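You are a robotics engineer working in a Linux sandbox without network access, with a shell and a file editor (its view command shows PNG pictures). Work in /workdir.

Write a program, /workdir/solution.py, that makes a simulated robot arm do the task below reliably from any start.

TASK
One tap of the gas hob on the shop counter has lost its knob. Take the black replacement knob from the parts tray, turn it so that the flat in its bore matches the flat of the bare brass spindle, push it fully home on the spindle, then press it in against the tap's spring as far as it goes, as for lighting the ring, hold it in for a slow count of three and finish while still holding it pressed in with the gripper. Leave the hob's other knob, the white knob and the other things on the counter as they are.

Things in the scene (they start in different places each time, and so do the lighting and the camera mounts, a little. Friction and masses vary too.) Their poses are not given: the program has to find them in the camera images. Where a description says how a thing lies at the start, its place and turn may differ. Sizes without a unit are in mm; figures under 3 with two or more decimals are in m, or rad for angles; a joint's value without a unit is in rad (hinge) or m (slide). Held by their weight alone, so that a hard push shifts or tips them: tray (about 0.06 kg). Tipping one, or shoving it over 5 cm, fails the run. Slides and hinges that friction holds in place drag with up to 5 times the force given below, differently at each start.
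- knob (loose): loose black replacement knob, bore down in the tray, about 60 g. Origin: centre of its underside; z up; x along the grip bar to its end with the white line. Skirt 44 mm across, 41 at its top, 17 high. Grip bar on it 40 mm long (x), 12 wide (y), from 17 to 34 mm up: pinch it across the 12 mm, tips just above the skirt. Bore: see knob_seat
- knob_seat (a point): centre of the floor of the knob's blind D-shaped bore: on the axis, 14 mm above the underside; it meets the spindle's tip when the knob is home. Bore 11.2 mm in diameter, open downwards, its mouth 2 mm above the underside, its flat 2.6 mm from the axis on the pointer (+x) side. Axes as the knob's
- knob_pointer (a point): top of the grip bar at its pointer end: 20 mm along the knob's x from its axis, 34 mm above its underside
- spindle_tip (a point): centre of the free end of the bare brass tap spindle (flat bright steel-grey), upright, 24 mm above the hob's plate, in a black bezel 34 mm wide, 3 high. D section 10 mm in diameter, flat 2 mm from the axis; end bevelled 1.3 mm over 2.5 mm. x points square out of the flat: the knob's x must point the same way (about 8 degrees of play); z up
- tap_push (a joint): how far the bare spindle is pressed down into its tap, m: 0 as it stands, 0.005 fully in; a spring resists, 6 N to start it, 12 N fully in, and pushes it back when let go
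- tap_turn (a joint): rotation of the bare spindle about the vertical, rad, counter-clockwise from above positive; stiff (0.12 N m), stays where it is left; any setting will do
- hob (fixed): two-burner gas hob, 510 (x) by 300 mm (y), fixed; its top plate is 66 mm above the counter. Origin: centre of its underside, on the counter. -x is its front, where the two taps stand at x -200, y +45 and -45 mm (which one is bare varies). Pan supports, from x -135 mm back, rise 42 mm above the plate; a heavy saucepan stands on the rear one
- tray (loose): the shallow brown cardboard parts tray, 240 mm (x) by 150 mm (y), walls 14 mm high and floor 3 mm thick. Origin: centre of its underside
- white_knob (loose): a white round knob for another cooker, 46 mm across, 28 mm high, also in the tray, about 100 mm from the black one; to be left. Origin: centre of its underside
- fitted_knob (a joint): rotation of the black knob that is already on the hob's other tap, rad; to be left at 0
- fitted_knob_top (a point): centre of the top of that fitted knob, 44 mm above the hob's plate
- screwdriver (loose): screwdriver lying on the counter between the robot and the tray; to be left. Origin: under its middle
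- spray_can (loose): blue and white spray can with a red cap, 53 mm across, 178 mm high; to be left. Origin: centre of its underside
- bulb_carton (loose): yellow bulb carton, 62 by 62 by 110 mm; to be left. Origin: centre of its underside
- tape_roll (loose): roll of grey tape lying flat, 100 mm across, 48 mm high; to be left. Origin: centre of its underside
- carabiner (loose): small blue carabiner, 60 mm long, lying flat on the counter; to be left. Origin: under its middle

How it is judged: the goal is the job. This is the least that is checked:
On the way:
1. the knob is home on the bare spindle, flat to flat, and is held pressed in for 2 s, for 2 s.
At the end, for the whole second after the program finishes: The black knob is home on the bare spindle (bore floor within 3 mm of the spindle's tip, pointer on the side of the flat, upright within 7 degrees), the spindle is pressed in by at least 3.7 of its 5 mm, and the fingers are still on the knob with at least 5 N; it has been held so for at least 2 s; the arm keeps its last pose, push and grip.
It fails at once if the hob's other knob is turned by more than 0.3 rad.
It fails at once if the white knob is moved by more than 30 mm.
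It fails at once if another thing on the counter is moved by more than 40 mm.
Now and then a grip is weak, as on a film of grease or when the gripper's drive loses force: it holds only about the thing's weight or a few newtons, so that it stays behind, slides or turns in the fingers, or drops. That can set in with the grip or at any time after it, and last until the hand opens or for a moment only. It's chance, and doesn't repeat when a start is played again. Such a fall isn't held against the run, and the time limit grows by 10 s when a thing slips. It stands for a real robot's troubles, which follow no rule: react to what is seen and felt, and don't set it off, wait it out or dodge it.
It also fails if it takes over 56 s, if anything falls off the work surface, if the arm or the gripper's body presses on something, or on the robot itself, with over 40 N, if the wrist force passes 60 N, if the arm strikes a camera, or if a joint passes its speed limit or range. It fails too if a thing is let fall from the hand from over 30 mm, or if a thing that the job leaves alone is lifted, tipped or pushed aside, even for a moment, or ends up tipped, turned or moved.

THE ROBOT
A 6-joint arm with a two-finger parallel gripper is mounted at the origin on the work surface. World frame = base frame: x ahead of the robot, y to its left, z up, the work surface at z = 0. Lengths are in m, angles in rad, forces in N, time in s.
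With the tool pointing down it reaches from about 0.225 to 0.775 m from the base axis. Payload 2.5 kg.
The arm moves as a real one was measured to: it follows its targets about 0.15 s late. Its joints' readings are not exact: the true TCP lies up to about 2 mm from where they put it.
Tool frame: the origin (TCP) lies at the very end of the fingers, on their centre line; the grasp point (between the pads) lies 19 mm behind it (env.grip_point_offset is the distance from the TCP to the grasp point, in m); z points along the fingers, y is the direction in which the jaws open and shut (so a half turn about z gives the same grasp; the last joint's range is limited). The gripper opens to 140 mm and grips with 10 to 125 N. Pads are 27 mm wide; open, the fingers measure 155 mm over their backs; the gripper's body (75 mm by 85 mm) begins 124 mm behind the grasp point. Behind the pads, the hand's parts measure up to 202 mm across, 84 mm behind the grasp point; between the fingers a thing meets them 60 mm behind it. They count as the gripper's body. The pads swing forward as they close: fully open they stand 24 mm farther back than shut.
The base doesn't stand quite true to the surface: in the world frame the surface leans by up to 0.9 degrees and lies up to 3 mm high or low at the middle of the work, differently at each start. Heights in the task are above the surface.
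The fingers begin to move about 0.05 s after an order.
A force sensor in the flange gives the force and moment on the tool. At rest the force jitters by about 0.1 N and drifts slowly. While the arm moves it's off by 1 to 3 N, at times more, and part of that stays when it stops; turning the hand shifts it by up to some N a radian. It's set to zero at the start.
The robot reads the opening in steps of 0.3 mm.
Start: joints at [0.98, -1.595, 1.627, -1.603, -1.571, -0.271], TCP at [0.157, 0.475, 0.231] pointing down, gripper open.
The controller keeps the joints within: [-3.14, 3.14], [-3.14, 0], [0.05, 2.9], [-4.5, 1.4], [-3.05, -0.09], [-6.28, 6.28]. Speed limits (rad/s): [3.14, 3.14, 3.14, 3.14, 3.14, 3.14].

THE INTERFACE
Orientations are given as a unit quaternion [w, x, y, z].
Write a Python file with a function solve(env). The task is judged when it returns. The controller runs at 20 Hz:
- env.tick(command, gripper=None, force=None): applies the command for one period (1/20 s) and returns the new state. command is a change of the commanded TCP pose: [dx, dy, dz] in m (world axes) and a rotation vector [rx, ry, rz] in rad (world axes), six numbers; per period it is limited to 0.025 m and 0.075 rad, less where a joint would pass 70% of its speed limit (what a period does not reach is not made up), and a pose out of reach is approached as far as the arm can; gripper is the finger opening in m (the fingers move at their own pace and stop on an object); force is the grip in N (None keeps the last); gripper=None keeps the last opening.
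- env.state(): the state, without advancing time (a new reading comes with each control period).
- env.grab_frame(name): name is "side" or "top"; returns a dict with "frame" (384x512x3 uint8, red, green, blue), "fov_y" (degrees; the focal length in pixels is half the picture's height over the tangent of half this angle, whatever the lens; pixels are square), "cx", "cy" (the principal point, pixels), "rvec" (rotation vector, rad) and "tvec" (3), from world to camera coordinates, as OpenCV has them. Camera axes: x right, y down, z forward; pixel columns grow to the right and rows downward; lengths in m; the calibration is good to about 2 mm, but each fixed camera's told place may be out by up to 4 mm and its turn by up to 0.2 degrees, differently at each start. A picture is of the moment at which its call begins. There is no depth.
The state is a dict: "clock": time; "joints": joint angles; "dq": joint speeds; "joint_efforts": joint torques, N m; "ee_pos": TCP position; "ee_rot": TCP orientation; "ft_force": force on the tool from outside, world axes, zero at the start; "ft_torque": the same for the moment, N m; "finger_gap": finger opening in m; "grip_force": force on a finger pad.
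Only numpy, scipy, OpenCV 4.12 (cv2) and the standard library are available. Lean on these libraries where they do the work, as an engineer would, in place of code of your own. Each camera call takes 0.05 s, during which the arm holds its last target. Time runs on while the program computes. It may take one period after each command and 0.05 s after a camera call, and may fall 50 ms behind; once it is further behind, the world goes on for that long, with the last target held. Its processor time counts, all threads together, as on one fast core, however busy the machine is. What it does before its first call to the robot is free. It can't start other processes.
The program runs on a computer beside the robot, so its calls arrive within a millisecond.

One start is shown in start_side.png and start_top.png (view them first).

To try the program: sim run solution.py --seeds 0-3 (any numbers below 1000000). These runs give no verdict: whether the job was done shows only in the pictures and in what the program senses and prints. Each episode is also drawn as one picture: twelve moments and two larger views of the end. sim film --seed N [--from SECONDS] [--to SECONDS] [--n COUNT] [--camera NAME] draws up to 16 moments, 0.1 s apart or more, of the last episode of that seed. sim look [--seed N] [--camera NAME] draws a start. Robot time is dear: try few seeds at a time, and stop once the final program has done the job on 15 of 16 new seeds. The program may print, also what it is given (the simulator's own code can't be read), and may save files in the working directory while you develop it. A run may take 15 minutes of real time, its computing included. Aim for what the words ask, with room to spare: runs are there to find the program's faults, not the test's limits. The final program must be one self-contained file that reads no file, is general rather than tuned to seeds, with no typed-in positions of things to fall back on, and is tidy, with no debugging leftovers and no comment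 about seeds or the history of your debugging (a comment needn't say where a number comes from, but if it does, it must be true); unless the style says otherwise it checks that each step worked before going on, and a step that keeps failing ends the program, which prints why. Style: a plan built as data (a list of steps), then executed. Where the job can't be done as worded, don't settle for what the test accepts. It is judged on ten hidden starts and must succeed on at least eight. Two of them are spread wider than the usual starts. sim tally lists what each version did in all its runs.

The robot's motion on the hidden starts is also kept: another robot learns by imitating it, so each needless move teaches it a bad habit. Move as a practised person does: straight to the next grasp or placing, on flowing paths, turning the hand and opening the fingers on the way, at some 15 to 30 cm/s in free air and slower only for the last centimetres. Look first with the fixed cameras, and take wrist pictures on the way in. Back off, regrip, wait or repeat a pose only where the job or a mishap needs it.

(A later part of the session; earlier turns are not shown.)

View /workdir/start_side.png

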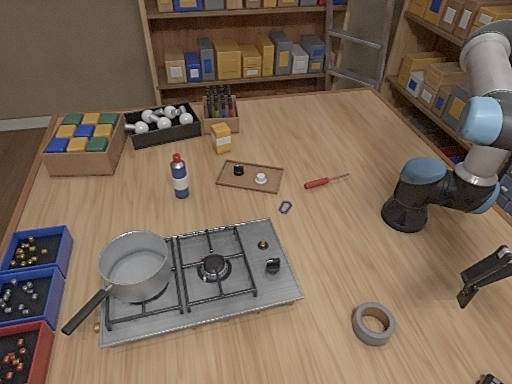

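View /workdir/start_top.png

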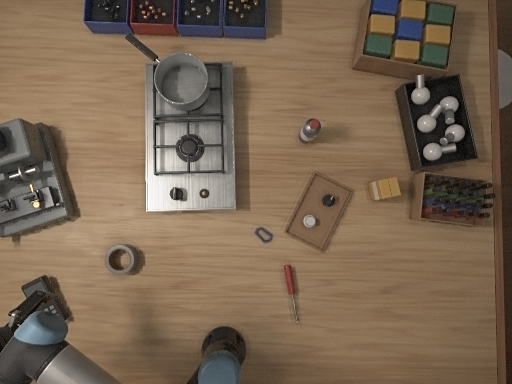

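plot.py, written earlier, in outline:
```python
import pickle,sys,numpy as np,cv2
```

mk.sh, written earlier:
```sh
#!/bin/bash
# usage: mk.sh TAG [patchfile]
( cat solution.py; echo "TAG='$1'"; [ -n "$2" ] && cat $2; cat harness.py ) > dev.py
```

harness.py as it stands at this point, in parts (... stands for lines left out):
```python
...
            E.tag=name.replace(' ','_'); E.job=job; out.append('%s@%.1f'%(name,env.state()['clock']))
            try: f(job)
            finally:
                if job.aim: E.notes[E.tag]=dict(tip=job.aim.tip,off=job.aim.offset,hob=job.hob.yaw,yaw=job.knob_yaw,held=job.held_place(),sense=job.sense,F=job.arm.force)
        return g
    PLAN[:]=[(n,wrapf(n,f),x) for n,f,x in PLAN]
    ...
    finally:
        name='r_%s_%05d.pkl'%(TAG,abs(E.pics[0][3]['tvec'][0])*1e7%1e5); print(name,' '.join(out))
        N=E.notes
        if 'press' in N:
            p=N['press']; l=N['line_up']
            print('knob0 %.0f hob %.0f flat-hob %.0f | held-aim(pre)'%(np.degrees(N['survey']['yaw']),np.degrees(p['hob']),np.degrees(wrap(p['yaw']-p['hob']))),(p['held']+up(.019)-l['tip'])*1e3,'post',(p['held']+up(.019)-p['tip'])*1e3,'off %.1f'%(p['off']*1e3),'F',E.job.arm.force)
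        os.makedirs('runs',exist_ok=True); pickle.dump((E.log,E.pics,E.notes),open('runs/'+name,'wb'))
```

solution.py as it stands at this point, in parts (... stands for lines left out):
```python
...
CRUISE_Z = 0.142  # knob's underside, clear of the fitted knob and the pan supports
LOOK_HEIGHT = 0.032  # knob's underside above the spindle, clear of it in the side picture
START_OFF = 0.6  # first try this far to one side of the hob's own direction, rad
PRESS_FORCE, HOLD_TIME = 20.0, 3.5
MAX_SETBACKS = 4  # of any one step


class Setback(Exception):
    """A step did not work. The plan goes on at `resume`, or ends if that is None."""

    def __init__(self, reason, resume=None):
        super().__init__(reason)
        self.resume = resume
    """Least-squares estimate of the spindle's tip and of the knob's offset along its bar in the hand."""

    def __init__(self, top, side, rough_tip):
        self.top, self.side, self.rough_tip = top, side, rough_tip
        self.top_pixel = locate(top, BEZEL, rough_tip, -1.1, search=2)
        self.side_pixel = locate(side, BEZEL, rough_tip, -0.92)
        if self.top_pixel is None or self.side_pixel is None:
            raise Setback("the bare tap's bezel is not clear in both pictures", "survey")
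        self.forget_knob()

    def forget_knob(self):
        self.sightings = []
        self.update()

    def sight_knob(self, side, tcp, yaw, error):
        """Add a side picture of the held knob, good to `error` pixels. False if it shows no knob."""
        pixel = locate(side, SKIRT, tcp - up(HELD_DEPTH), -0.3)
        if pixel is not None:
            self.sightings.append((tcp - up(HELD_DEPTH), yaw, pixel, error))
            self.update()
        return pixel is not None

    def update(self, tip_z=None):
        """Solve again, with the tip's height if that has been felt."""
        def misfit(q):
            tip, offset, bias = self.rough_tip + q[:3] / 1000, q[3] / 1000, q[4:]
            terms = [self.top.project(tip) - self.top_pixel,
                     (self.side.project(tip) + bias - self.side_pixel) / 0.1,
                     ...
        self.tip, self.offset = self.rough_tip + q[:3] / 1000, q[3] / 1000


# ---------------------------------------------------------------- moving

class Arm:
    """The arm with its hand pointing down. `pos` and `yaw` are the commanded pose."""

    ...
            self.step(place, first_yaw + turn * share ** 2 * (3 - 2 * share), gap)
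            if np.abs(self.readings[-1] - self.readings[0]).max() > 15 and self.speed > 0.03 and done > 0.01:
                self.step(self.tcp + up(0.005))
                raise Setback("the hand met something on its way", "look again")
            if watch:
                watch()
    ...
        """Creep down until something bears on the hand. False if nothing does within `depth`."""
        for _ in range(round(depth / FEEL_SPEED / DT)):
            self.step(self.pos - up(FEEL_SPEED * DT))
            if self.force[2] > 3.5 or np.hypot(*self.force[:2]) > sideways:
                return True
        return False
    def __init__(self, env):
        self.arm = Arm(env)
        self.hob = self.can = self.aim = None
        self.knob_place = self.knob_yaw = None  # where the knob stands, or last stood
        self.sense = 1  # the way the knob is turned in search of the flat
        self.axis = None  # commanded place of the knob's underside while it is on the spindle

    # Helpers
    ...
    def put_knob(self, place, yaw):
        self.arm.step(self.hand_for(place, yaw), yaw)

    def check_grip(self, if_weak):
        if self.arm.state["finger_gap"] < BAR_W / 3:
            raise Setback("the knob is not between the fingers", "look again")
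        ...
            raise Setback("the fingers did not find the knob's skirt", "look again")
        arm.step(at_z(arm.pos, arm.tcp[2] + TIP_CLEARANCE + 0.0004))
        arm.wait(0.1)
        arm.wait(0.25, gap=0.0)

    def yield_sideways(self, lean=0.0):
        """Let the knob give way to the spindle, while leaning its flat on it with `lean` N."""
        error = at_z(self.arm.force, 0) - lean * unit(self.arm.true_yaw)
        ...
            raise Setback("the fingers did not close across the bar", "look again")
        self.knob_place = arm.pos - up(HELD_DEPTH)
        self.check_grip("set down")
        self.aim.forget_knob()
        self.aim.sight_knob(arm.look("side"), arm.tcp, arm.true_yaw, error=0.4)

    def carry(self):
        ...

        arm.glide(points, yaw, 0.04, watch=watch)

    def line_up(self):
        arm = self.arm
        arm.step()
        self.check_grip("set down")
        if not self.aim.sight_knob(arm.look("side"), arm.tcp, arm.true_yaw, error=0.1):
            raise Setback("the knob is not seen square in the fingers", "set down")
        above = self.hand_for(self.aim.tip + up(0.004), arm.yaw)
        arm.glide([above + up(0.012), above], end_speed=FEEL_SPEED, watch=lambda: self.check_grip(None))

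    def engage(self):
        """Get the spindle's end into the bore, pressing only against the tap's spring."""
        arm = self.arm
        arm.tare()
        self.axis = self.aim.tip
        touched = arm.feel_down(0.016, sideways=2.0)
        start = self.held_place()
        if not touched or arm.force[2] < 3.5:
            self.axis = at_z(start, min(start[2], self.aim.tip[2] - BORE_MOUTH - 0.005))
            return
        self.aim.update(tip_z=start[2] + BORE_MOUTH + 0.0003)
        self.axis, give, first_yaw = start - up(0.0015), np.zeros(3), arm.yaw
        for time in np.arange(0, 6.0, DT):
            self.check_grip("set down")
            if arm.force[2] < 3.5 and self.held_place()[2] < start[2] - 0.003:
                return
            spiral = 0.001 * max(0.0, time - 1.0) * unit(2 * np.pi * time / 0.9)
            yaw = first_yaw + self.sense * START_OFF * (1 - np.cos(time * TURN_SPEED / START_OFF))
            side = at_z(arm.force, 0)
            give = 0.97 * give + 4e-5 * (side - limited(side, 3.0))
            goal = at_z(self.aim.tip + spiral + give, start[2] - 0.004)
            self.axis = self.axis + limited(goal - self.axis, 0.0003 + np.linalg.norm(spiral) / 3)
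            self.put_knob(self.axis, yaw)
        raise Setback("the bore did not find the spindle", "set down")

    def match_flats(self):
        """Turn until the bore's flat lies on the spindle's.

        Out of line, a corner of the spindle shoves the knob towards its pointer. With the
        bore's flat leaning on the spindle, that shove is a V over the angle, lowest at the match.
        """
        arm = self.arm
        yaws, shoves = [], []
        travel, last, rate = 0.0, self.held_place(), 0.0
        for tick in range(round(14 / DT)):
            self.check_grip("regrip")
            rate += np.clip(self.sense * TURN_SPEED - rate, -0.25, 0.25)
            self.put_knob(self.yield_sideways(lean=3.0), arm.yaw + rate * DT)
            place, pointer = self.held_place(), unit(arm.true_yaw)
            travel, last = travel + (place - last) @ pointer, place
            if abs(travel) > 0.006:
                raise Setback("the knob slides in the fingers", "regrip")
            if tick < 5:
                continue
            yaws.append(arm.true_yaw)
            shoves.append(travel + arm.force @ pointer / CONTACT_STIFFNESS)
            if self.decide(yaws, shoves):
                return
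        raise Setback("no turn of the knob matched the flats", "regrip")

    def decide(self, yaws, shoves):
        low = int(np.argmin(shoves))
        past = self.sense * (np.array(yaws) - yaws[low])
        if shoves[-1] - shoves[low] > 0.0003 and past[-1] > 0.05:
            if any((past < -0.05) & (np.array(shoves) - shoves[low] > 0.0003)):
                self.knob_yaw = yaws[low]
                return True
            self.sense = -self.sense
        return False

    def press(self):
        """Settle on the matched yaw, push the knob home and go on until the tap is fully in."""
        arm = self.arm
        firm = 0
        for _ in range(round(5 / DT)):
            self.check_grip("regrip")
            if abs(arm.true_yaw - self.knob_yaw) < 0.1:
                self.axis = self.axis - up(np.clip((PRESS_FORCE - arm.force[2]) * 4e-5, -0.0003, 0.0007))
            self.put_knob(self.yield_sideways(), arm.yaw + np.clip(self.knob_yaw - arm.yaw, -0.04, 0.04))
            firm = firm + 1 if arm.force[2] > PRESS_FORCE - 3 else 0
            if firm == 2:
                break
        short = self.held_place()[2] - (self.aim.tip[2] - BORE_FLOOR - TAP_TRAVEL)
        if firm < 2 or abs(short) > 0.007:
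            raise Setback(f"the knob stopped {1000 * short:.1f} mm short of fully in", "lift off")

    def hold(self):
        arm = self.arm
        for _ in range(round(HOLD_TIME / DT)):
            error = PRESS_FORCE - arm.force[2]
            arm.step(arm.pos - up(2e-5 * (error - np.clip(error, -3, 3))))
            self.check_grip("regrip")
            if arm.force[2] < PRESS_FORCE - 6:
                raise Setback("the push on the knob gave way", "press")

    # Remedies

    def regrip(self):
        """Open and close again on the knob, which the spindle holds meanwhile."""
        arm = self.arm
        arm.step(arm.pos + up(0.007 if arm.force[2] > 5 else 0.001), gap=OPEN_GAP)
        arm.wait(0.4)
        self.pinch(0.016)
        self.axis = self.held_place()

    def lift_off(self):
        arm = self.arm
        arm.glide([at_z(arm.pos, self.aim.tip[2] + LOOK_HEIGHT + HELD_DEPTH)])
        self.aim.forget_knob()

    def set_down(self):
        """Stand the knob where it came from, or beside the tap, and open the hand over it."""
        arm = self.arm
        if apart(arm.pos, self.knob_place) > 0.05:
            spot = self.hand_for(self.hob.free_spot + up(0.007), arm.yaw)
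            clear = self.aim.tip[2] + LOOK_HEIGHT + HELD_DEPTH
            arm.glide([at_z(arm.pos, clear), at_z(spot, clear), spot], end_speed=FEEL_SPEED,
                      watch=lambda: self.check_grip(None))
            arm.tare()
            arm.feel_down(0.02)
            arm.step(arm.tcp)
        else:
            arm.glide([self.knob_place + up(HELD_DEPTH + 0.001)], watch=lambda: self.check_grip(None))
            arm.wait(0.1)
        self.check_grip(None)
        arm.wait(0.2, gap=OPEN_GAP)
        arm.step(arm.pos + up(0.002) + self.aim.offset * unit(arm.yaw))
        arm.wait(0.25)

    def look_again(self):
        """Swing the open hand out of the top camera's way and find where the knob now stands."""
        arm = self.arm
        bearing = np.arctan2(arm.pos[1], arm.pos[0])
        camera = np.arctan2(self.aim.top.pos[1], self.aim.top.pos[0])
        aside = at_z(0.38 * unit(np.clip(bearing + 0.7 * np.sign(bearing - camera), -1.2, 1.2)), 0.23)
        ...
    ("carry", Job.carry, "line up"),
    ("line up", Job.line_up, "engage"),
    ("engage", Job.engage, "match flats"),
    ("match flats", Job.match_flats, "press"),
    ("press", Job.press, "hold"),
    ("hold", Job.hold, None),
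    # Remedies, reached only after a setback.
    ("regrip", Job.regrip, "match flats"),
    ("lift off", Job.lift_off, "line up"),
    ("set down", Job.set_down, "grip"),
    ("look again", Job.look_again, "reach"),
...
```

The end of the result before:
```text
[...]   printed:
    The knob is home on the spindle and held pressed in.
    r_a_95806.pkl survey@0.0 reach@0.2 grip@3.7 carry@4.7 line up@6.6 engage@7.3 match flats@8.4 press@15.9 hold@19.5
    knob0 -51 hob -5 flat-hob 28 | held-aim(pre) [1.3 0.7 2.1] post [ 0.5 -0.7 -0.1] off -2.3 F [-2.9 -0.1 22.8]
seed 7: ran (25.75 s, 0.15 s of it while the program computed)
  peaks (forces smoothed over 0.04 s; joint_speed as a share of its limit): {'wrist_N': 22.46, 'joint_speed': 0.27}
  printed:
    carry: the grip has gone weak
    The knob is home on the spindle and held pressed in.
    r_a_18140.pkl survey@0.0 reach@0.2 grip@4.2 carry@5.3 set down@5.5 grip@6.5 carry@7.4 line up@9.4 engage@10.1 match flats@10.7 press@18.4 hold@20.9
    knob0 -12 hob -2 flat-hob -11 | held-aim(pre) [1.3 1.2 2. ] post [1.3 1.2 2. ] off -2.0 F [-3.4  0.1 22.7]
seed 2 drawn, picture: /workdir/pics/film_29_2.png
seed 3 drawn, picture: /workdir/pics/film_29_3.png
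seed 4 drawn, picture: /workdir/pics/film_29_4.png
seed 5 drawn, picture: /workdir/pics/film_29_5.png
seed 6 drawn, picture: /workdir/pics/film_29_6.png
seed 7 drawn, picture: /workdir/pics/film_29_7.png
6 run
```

```bash
cd /workdir; cat > vplot.py <<'E'
import pickle,sys,numpy as np,cv2
from plot import panel
def V(f):
    log,pics,N=pickle.load(open(f,'rb')); H=W=400; im=np.full((H,500,3),255,np.uint8)
    L=[l for l in log if l['tag']=='match_flats']
    if not L: return im
    y=np.array([l['cyaw']+((2*np.arctan2(l['ee_rot'][2],l['ee_rot'][1])-l['cyaw']+np.pi/2)%np.pi-np.pi/2) for l in L]); p=np.c_[np.cos(y),np.sin(y)]; q=p[:,::-1]*[-1,1]
    c=np.array([l['ee_pos'][:2] for l in L])+L[0]['off']*p
    F=np.array([np.array([-l['ft_torque'][1],l['ft_torque'][0]])/.27-l['zero'][:2] for l in L])
    tr=np.r_[0,np.cumsum((np.diff(c,axis=0)*p[1:]).sum(1))]*1e3; Fa=(F*p).sum(1); Fc=(F*q).sum(1); s=tr+Fa/14; s-=s[min(5,len(s)-1):].min()
    y0=N['press']['yaw'] if 'press' in N else y[0]
    X=250+np.degrees(y-y0)*2.3
    for g in np.arange(-1,3.1,.5): cv2.line(im,(0,int(300-g*100)),(500,int(300-g*100)),(220,)*3)
    for g in range(-100,101,20): cv2.line(im,(int(250+g*2.3),0),(int(250+g*2.3),H),(220,)*3); cv2.putText(im,str(g),(int(243+g*2.3),395),0,.35,(0,0,0))
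    for v,col in ((s,(0,0,0)),(Fa/10,(0,0,255)),(Fc/10,(0,160,0))): cv2.polylines(im,[np.c_[X,300-v*100].astype(np.int32)],False,col,1,cv2.LINE_AA)
    cv2.circle(im,(int(X[0]),int(300-s[0]*100)),4,(255,0,0)); return im
cv2.imwrite('a.png',np.vstack([np.hstack([cv2.resize(panel(pickle.load(open(f,'rb'))[0],['engage','match_flats','press','regrip'],f),(1100,400),interpolation=cv2.INTER_AREA),V(f)]) for f in sys.argv[1:]]))
E
python3 vplot.py runs/r_a_*
```

View /workdir/a.png

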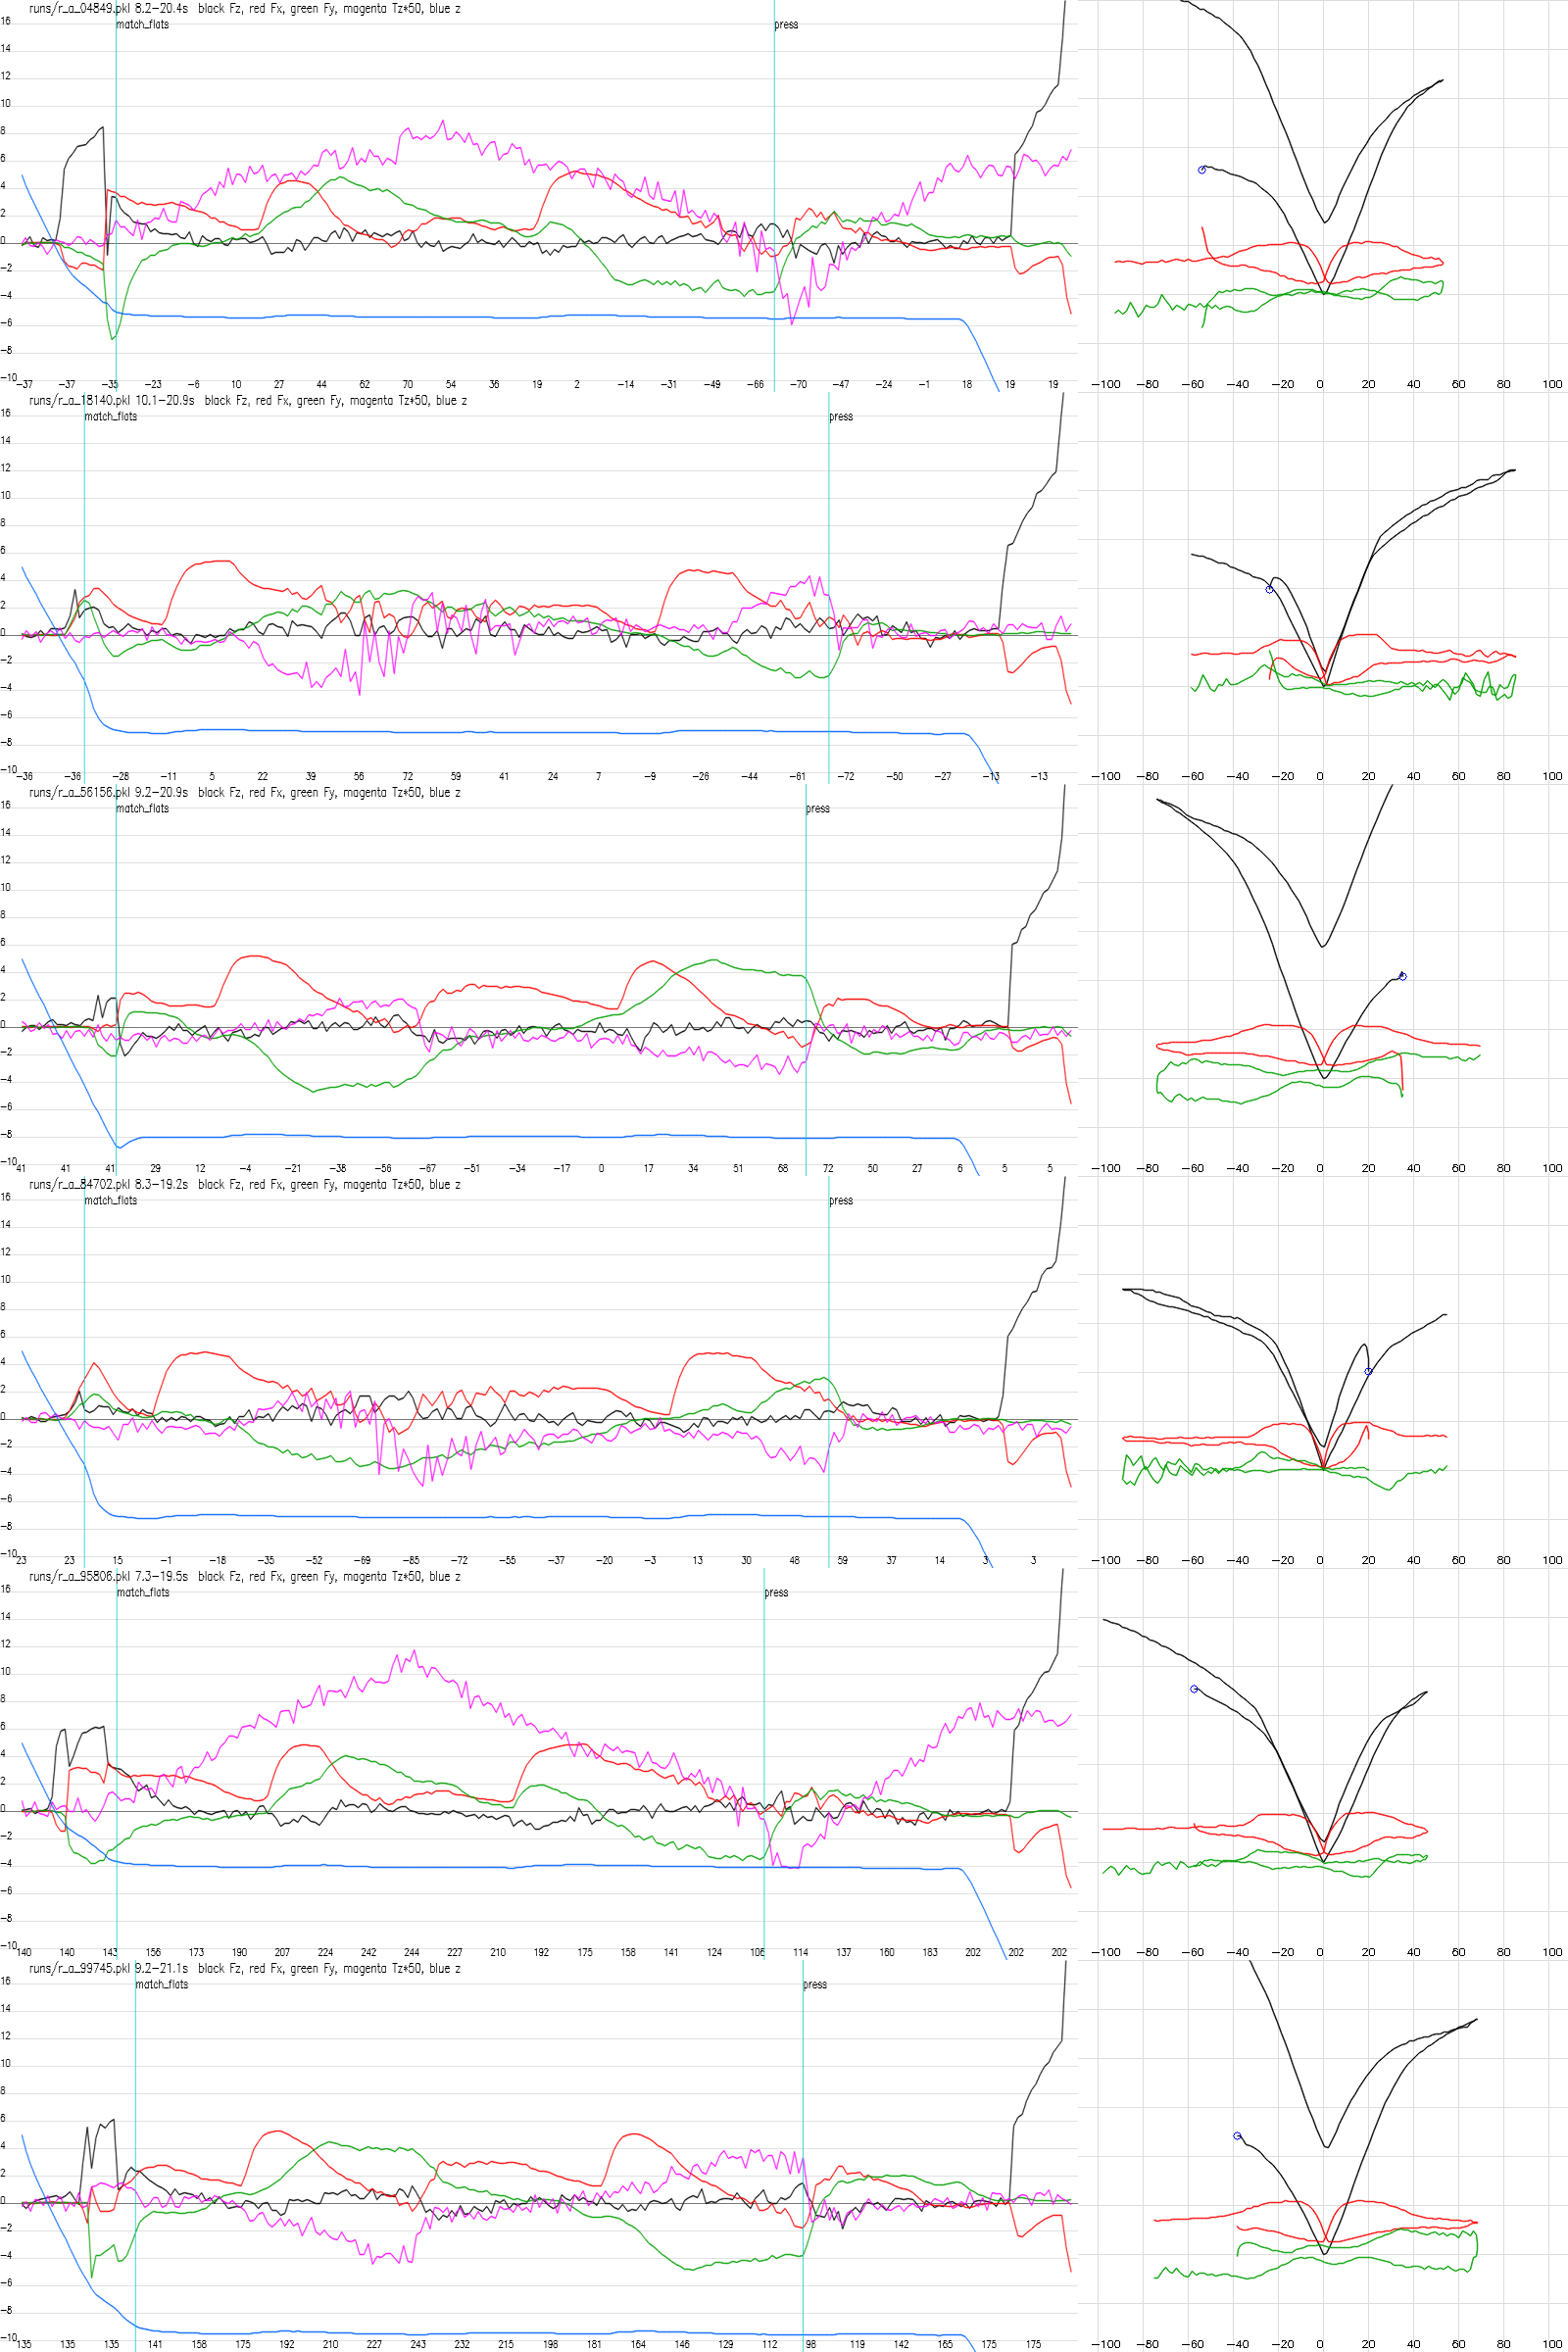

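```bash
cd /workdir; python3 - <<'E'
s=open('solution.py').read()
def rep(a,b):
    global s
    assert s.count(a)==1,a
    s=s.replace(a,b)
def between(a,b,new):
    global s
    i=s.index(a); j=s.index(b,i); s=s[:i]+new+s[j:]
rep('''    """A step did not work. The plan goes on at `resume`, or ends if that is None."""

    def __init__(self, reason, resume=None):''','''    """A step did not work, and the plan goes on at the step named `resume`."""

    def __init__(self, reason, resume):''')
rep('''        self.top, self.side, self.rough_tip = top, side, rough_tip
''','''        self.top, self.side, self.rough_tip = top, side, rough_tip
        self.tip, self.offset = rough_tip, 0.0
        self.sightings, self.mismatch = [], 0.0
''')
rep('''"survey")
        self.forget_knob()

    def forget_knob(self):
        self.sightings = []
        self.update()
''','''"survey")
        self.update()
''')
between('''        def misfit(q):
            tip, offset''','''

# ---------------------------------------------------------------- moving''','''        def knob_misfits(q):
            return [self.side.project(place + q[3] / 1000 * unit(yaw)) + q[4:] - pixel
                    for place, yaw, pixel, _ in self.sightings]

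        def misfit(q):
            """q: the tip's shift and the knob's offset in mm, the side camera's error in pixels."""
            tip = self.rough_tip + q[:3] / 1000
            terms = [self.top.project(tip) - self.top_pixel,
                     (self.side.project(tip) + q[4:] - self.side_pixel) / 0.1,
                     q[2:] / [2.5, 3.5, 1.5, 1.5]]
            terms += [miss / error for miss, (*_, error) in zip(knob_misfits(q), self.sightings)]
            if tip_z is not None:
                terms.append([(tip[2] - tip_z) / 0.0004])
            return np.concatenate(terms)

        q = least_squares(misfit, np.zeros(6), method="lm").x
        self.tip, self.offset = self.rough_tip + q[:3] / 1000, q[3] / 1000
        self.mismatch = max(map(np.linalg.norm, knob_misfits(q)), default=0.0)
''')
rep('''                raise Setback("the hand met something on its way", "look again")''','''                holding = self.state["grip_force"] > GRIP_FORCE / 2
                raise Setback("the hand met something on its way", "set down" if holding else "look again")''')
rep('''        self.sense = 1  #''','''        self.faltered = False  # whether the grip has been weak since the fingers closed
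        self.sense = 1  #''')
rep('''        self.knob_place = self.knob_yaw = None  # where the knob stands, or last stood
''','''        self.knob_place = self.knob_yaw = None  # where the knob stands, or last stood
        self.flat_yaw = None
''')
between('    def check_grip','    def via','''    def check_grip(self, if_weak=None):
        """Raise if the knob is gone, or if the grip has been weak and a remedy is named."""
        if self.arm.state["finger_gap"] < BAR_W / 3:
            raise Setback("the knob is not between the fingers", "look again")
        self.faltered |= self.arm.state["grip_force"] < GRIP_FORCE / 3
        if self.faltered and if_weak:
            raise Setback("the grip has gone weak", if_weak)

''')
rep('''        arm.wait(0.25, gap=0.0)
''','''        arm.wait(0.25, gap=0.0)
        self.faltered = False
''')
rep('''        self.aim.forget_knob()
        self.aim.sight_knob(''','''        self.aim.sightings.clear()
        self.aim.sight_knob(''')
between('    def line_up','    def press','''    def line_up(self):
        arm = self.arm
        self.check_grip("set down")
        arm.tare()
        if not self.aim.sight_knob(arm.look("side"), arm.tcp, arm.true_yaw, error=0.1):
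            print("line up: the held knob is not clear in the picture; going on by feel")
        elif self.aim.mismatch > 1.3:
            raise Setback("the knob has shifted in the fingers", "set down")
        above = self.hand_for(self.aim.tip + up(0.003), arm.yaw)
        arm.glide([above + up(0.012), above], end_speed=FEEL_SPEED, watch=self.check_grip)

    def engage(self):
        """Get the spindle's end into the bore, pressing no harder than the tap's spring resists."""
        arm = self.arm
        touched = arm.feel_down(0.014, sideways=2.0)
        self.axis = start = self.held_place()
        if not touched:
            return
        if arm.force[2] > TOUCH_FORCE:
            self.aim.update(tip_z=start[2] + BORE_MOUTH + 0.0003)
        self.axis, give, first_yaw = self.held_place() - up(0.0015), np.zeros(3), arm.yaw
        for time in np.arange(0, 6.0, DT):
            if arm.force[2] < TOUCH_FORCE and self.held_place()[2] < start[2] - 0.003:
                return
            self.check_grip("set down" if time > 0.7 else None)
            spiral = 0.001 * max(0.0, time - 1.0) * unit(2 * np.pi * time / 0.9)
            yaw = first_yaw + self.sense * START_OFF * (1 - np.cos(time * TURN_SPEED / START_OFF))
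            side = at_z(arm.force, 0)
            give = 0.97 * give + 4e-5 * (side - limited(side, 3.0))
            goal = at_z(self.aim.tip + spiral + give, start[2] - 0.004)
            self.axis = self.axis + limited(goal - self.axis, 0.0004 + np.linalg.norm(spiral) / 3)
            self.put_knob(self.axis, yaw)
        raise Setback("the bore did not find the spindle", "set down")

    def match_flats(self):
        """Turn until the bore's flat lies on the spindle's.

        Out of line, a corner of the spindle shoves the knob towards its pointer. With the
        bore's flat leaning on the spindle, that shove is a V over the angle, lowest at the
        match. Both flanks must be felt in one pass; a climb alone means the wrong way.
        """
        arm = self.arm
        record, travel, last, rate = [], 0.0, self.held_place(), 0.0
        for _ in range(round(14 / DT)):
            self.check_grip("regrip")
            rate += np.clip(self.sense * TURN_SPEED - rate, -0.25, 0.25)
            self.put_knob(self.yield_sideways(lean=3.0), arm.yaw + rate * DT)
            place, pointer = self.held_place(), unit(arm.true_yaw)
            travel, last = travel + (place - last) @ pointer, place
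            if abs(travel) > 0.005:
                raise Setback("the knob slides in the fingers", "regrip")
            record.append((arm.true_yaw, travel + arm.force @ pointer / CONTACT_STIFFNESS))
            if len(record) < 8:
                continue
            yaws, shoves = np.array(record[4:]).T
            low = shoves.argmin()
            past, climb = self.sense * (yaws - yaws[low]), shoves - shoves[low]
            flank = (climb > 0.0003) & (np.abs(past) > 0.04) & (np.abs(past) < 0.25)
            if flank[-1] and past[-1] > 0 and any(flank & (past < 0)):
                self.flat_yaw = yaws[low]
                return
            if climb[-1] > 0.0005 and past[-1] > 0.14:
                self.sense, record = -self.sense, []
        raise Setback("no turn of the knob matched the flats", "regrip")

''')
between('    def press','    def look_again','''    def press(self):
        """Settle on the matched yaw, push the knob home and go on until the tap is fully in."""
        arm = self.arm
        firm = 0
        for _ in range(round(5 / DT)):
            self.check_grip("regrip matched")
            if abs(arm.true_yaw - self.flat_yaw) < 0.12:
                self.axis = self.axis - up(np.clip((PRESS_FORCE - arm.force[2]) * 4.5e-5, -0.0003, 0.0009))
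            self.put_knob(self.yield_sideways(), arm.yaw + np.clip(self.flat_yaw - arm.yaw, -0.04, 0.04))
            firm = firm + 1 if arm.force[2] > PRESS_FORCE - 3 else 0
            if firm == 2:
                break
        short = self.held_place()[2] - (self.aim.tip[2] - BORE_FLOOR - TAP_TRAVEL)
        if firm < 2 or short > 0.007:
            raise Setback("the knob did not go fully in", "lift off")

    def hold(self):
        arm = self.arm
        for _ in range(round(HOLD_TIME / DT)):
            error = PRESS_FORCE - arm.force[2]
            arm.step(arm.pos - up(2e-5 * (error - np.clip(error, -4, 4))))
            self.check_grip("regrip matched")
            if arm.force[2] < PRESS_FORCE - 6:
                raise Setback("the push on the knob gave way", "press")

    # Remedies

    def regrip(self):
        """Open and close again on the knob, which the spindle holds meanwhile."""
        arm = self.arm
        rise = TAP_TRAVEL + 0.003 if arm.force[2] > 5 else 0.001
        arm.wait(0.1, gap=OPEN_GAP)
        arm.glide([at_z(self.hand_for(self.aim.tip, arm.yaw), arm.pos[2] + rise)])
        arm.wait(0.3)
        self.pinch(0.018)
        self.axis = self.held_place()

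    def lift_off(self):
        arm = self.arm
        arm.glide([at_z(arm.pos, self.aim.tip[2] + LOOK_HEIGHT + HELD_DEPTH)], watch=self.check_grip)
        del self.aim.sightings[1:]

    def set_down(self):
        """Stand the knob where it came from, or beside the tap, and open the hand over it."""
        arm = self.arm
        if apart(arm.pos, self.knob_place) < 0.05:
            arm.glide([self.knob_place + up(HELD_DEPTH + 0.001)], watch=self.check_grip)
            arm.wait(0.1)
        else:
            spot = self.hand_for(self.hob.free_spot + up(0.012), arm.yaw)
            clear = self.aim.tip[2] + LOOK_HEIGHT + HELD_DEPTH
            if apart(arm.pos, self.aim.tip) > 0.03:
                clear = CRUISE_Z + HELD_DEPTH + 0.01
            arm.glide([at_z(arm.pos, clear), at_z(spot, clear), spot], end_speed=FEEL_SPEED, watch=self.check_grip)
            arm.tare()
            arm.feel_down(0.025)
            arm.step(arm.tcp)
        self.check_grip()
        arm.wait(0.2, gap=OPEN_GAP)
        arm.step(arm.pos + up(0.002) + self.aim.offset * unit(arm.yaw))
        arm.wait(0.25)

''')
rep('self.force[2] > 3.5 or','self.force[2] > TOUCH_FORCE or')
rep('PRESS_FORCE, HOLD_TIME = 20.0, 3.5','TOUCH_FORCE, PRESS_FORCE, HOLD_TIME = 3.5, 20.0, 3.5')
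rep('''    ("lift off",''','''    ("regrip matched", Job.regrip, "press"),
    ("lift off",''')
open('solution.py','w').write(s)
h=open('harness.py').read()
h=h.replace("yaw=job.knob_yaw,","yaw=job.knob_yaw,flat=job.flat_yaw,mm=job.aim.mismatch,").replace("p['yaw']-p['hob']","p['flat']-p['hob']").replace("'F',E","'mm %.2f'%l['mm'],'F',E").replace("if 'press' in N:","if 'press' in N and 'line_up' in N:")
open('harness.py','w').write(h)
E
sed -i "s/N\['press'\]\['yaw'\]/N['press']['flat']/" vplot.py
./mk.sh b; sim run dev.py --seeds 8-15 | grep -v drawn; python3 vplot.py $(ls runs/r_b_* | head -5)
```

View /workdir/a.png

```text
seed 8: ran (15.72 s, 0.12 s of it while the program computed)
  peaks (forces smoothed over 0.04 s; joint_speed as a share of its limit): {'wrist_N': 26.33, 'joint_speed': 0.47}
  printed:
    The knob is home on the spindle and held pressed in.
    r_b_16740.pkl survey@0.0 reach@0.2 grip@3.9 carry@5.1 line up@7.3 engage@7.8 match flats@9.0 press@9.8 hold@10.9
    knob0 -32 hob 10 flat-hob -20 | held-aim(pre) [-0.1 -0.7 -1.2] post [-0.1 -0.7 -1.2] off -0.6 mm 0.21 F [-4.2 -0.3 23.3]
seed 9: ran (17.88 s, 0.08 s of it while the program computed)
  peaks (forces smoothed over 0.04 s; joint_speed as a share of its limit): {'wrist_N': 23.39, 'joint_speed': 0.27}
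  printed:
    The knob is home on the spindle and held pressed in.
    r_b_99070.pkl survey@0.0 reach@0.2 grip@4.3 carry@5.4 line up@8.1 engage@8.6 match flats@9.9 press@11.7 hold@13.1
    knob0 -1 hob 10 flat-hob 16 | held-aim(pre) [-0.8 -1.1 -3.5] post [ 0.3  1.  -0.4] off -4.3 mm 0.60 F [-3.5 -0.5 23.7]
seed 10: ran (15.22 s, 0.12 s of it while the program computed)
  peaks (forces smoothed over 0.04 s; joint_speed as a share of its limit): {'wrist_N': 23.89, 'joint_speed': 0.28}
  printed:
    The knob is home on the spindle and held pressed in.
    r_b_86804.pkl survey@0.0 reach@0.2 grip@3.8 carry@4.9 line up@6.6 engage@7.2 match flats@8.2 press@9.1 hold@10.4
    knob0 41 hob -11 flat-hob 15 | held-aim(pre) [ 0.2 -0.7  1.1] post [ 0.2 -0.7  1.1] off -0.5 mm 0.30 F [-3.9  0.6 23.8]
seed 11: ran (18.26 s, 0.16 s of it while the program computed)
  peaks (forces smoothed over 0.04 s; joint_speed as a share of its limit): {'wrist_N': 26.43, 'joint_speed': 0.25}
  printed:
    The knob is home on the spindle and held pressed in.
    r_b_49085.pkl survey@0.0 reach@0.3 grip@4.2 carry@5.5 line up@7.9 engage@8.4 match flats@10.0 press@12.0 hold@13.5
    knob0 9 hob -10 flat-hob -26 | held-aim(pre) [ 0.6 -1.7 -3.7] post [ 1.   0.  -0.6] off 0.6 mm 0.31 F [-4.5 -0.7 23.6]
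seed 12: ran (17.16 s, 0.11 s of it while the program computed)
  peaks (forces smoothed over 0.04 s; joint_speed as a share of its limit): {'wrist_N': 26.33, 'joint_speed': 0.45}
  printed:
    match flats: the grip has gone weak
    The knob is home on the spindle and held pressed in.
    r_b_24484.pkl survey@0.0 reach@0.2 grip@3.9 carry@5.0 line up@6.9 engage@7.4 match flats@8.5 regrip@8.5 match flats@10.3 press@11.3 hold@12.4
    knob0 -33 hob -12 flat-hob -15 | held-aim(pre) [-2.1 -0.4 -2.7] post [-2.1 -0.4 -2.7] off 0.5 mm 0.40 F [-2.6  0.1 23.6]
seed 13: ran (16.97 s, 0.12 s of it while the program computed)
  peaks (forces smoothed over 0.04 s; joint_speed as a share of its limit): {'wrist_N': 26.33, 'joint_speed': 0.27}
  printed:
    The knob is home on the spindle and held pressed in.
    r_b_37146.pkl survey@0.0 reach@0.2 grip@4.4 carry@5.6 line up@7.8 engage@8.4 match flats@9.8 press@11.1 hold@12.2
    knob0 14 hob -6 flat-hob -5 | held-aim(pre) [ 0.6 -2.4 -0.6] post [ 0.6 -2.4 -0.6] off -1.6 mm 0.32 F [-4.5  0.7 23.8]
seed 14: ran (16.33 s, 0.13 s of it while the program computed)
  peaks (forces smoothed over 0.04 s; joint_speed as a share of its limit): {'wrist_N': 24.94, 'joint_speed': 0.5}
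  printed:
    The knob is home on the spindle and held pressed in.
    r_b_06074.pkl survey@0.0 reach@0.2 grip@3.7 carry@4.9 line up@6.6 engage@7.2 match flats@8.3 press@10.1 hold@11.5
    knob0 -20 hob 18 flat-hob 10 | held-aim(pre) [-0.9 -4.3 -2.8] post [-0.3 -2.4 -0.4] off 1.3 mm 0.23 F [-2.   0.  23.7]
seed 15: ran (19.65 s, 0.15 s of it while the program computed)
  peaks (forces smoothed over 0.04 s; joint_speed as a share of its limit): {'wrist_N': 23.86, 'joint_speed': 0.27}
  printed:
    The knob is home on the spindle and held pressed in.
    r_b_42820.pkl survey@0.0 reach@0.2 grip@4.2 carry@5.8 line up@8.4 engage@8.9 match flats@11.2 press@13.3 hold@14.8
    knob0 11 hob 3 flat-hob 10 | held-aim(pre) [-0.5 -3.  -0.8] post [-0.5 -3.  -0.7] off -1.9 mm 0.38 F [-3.4 -0.9 23.9]
8 run
```

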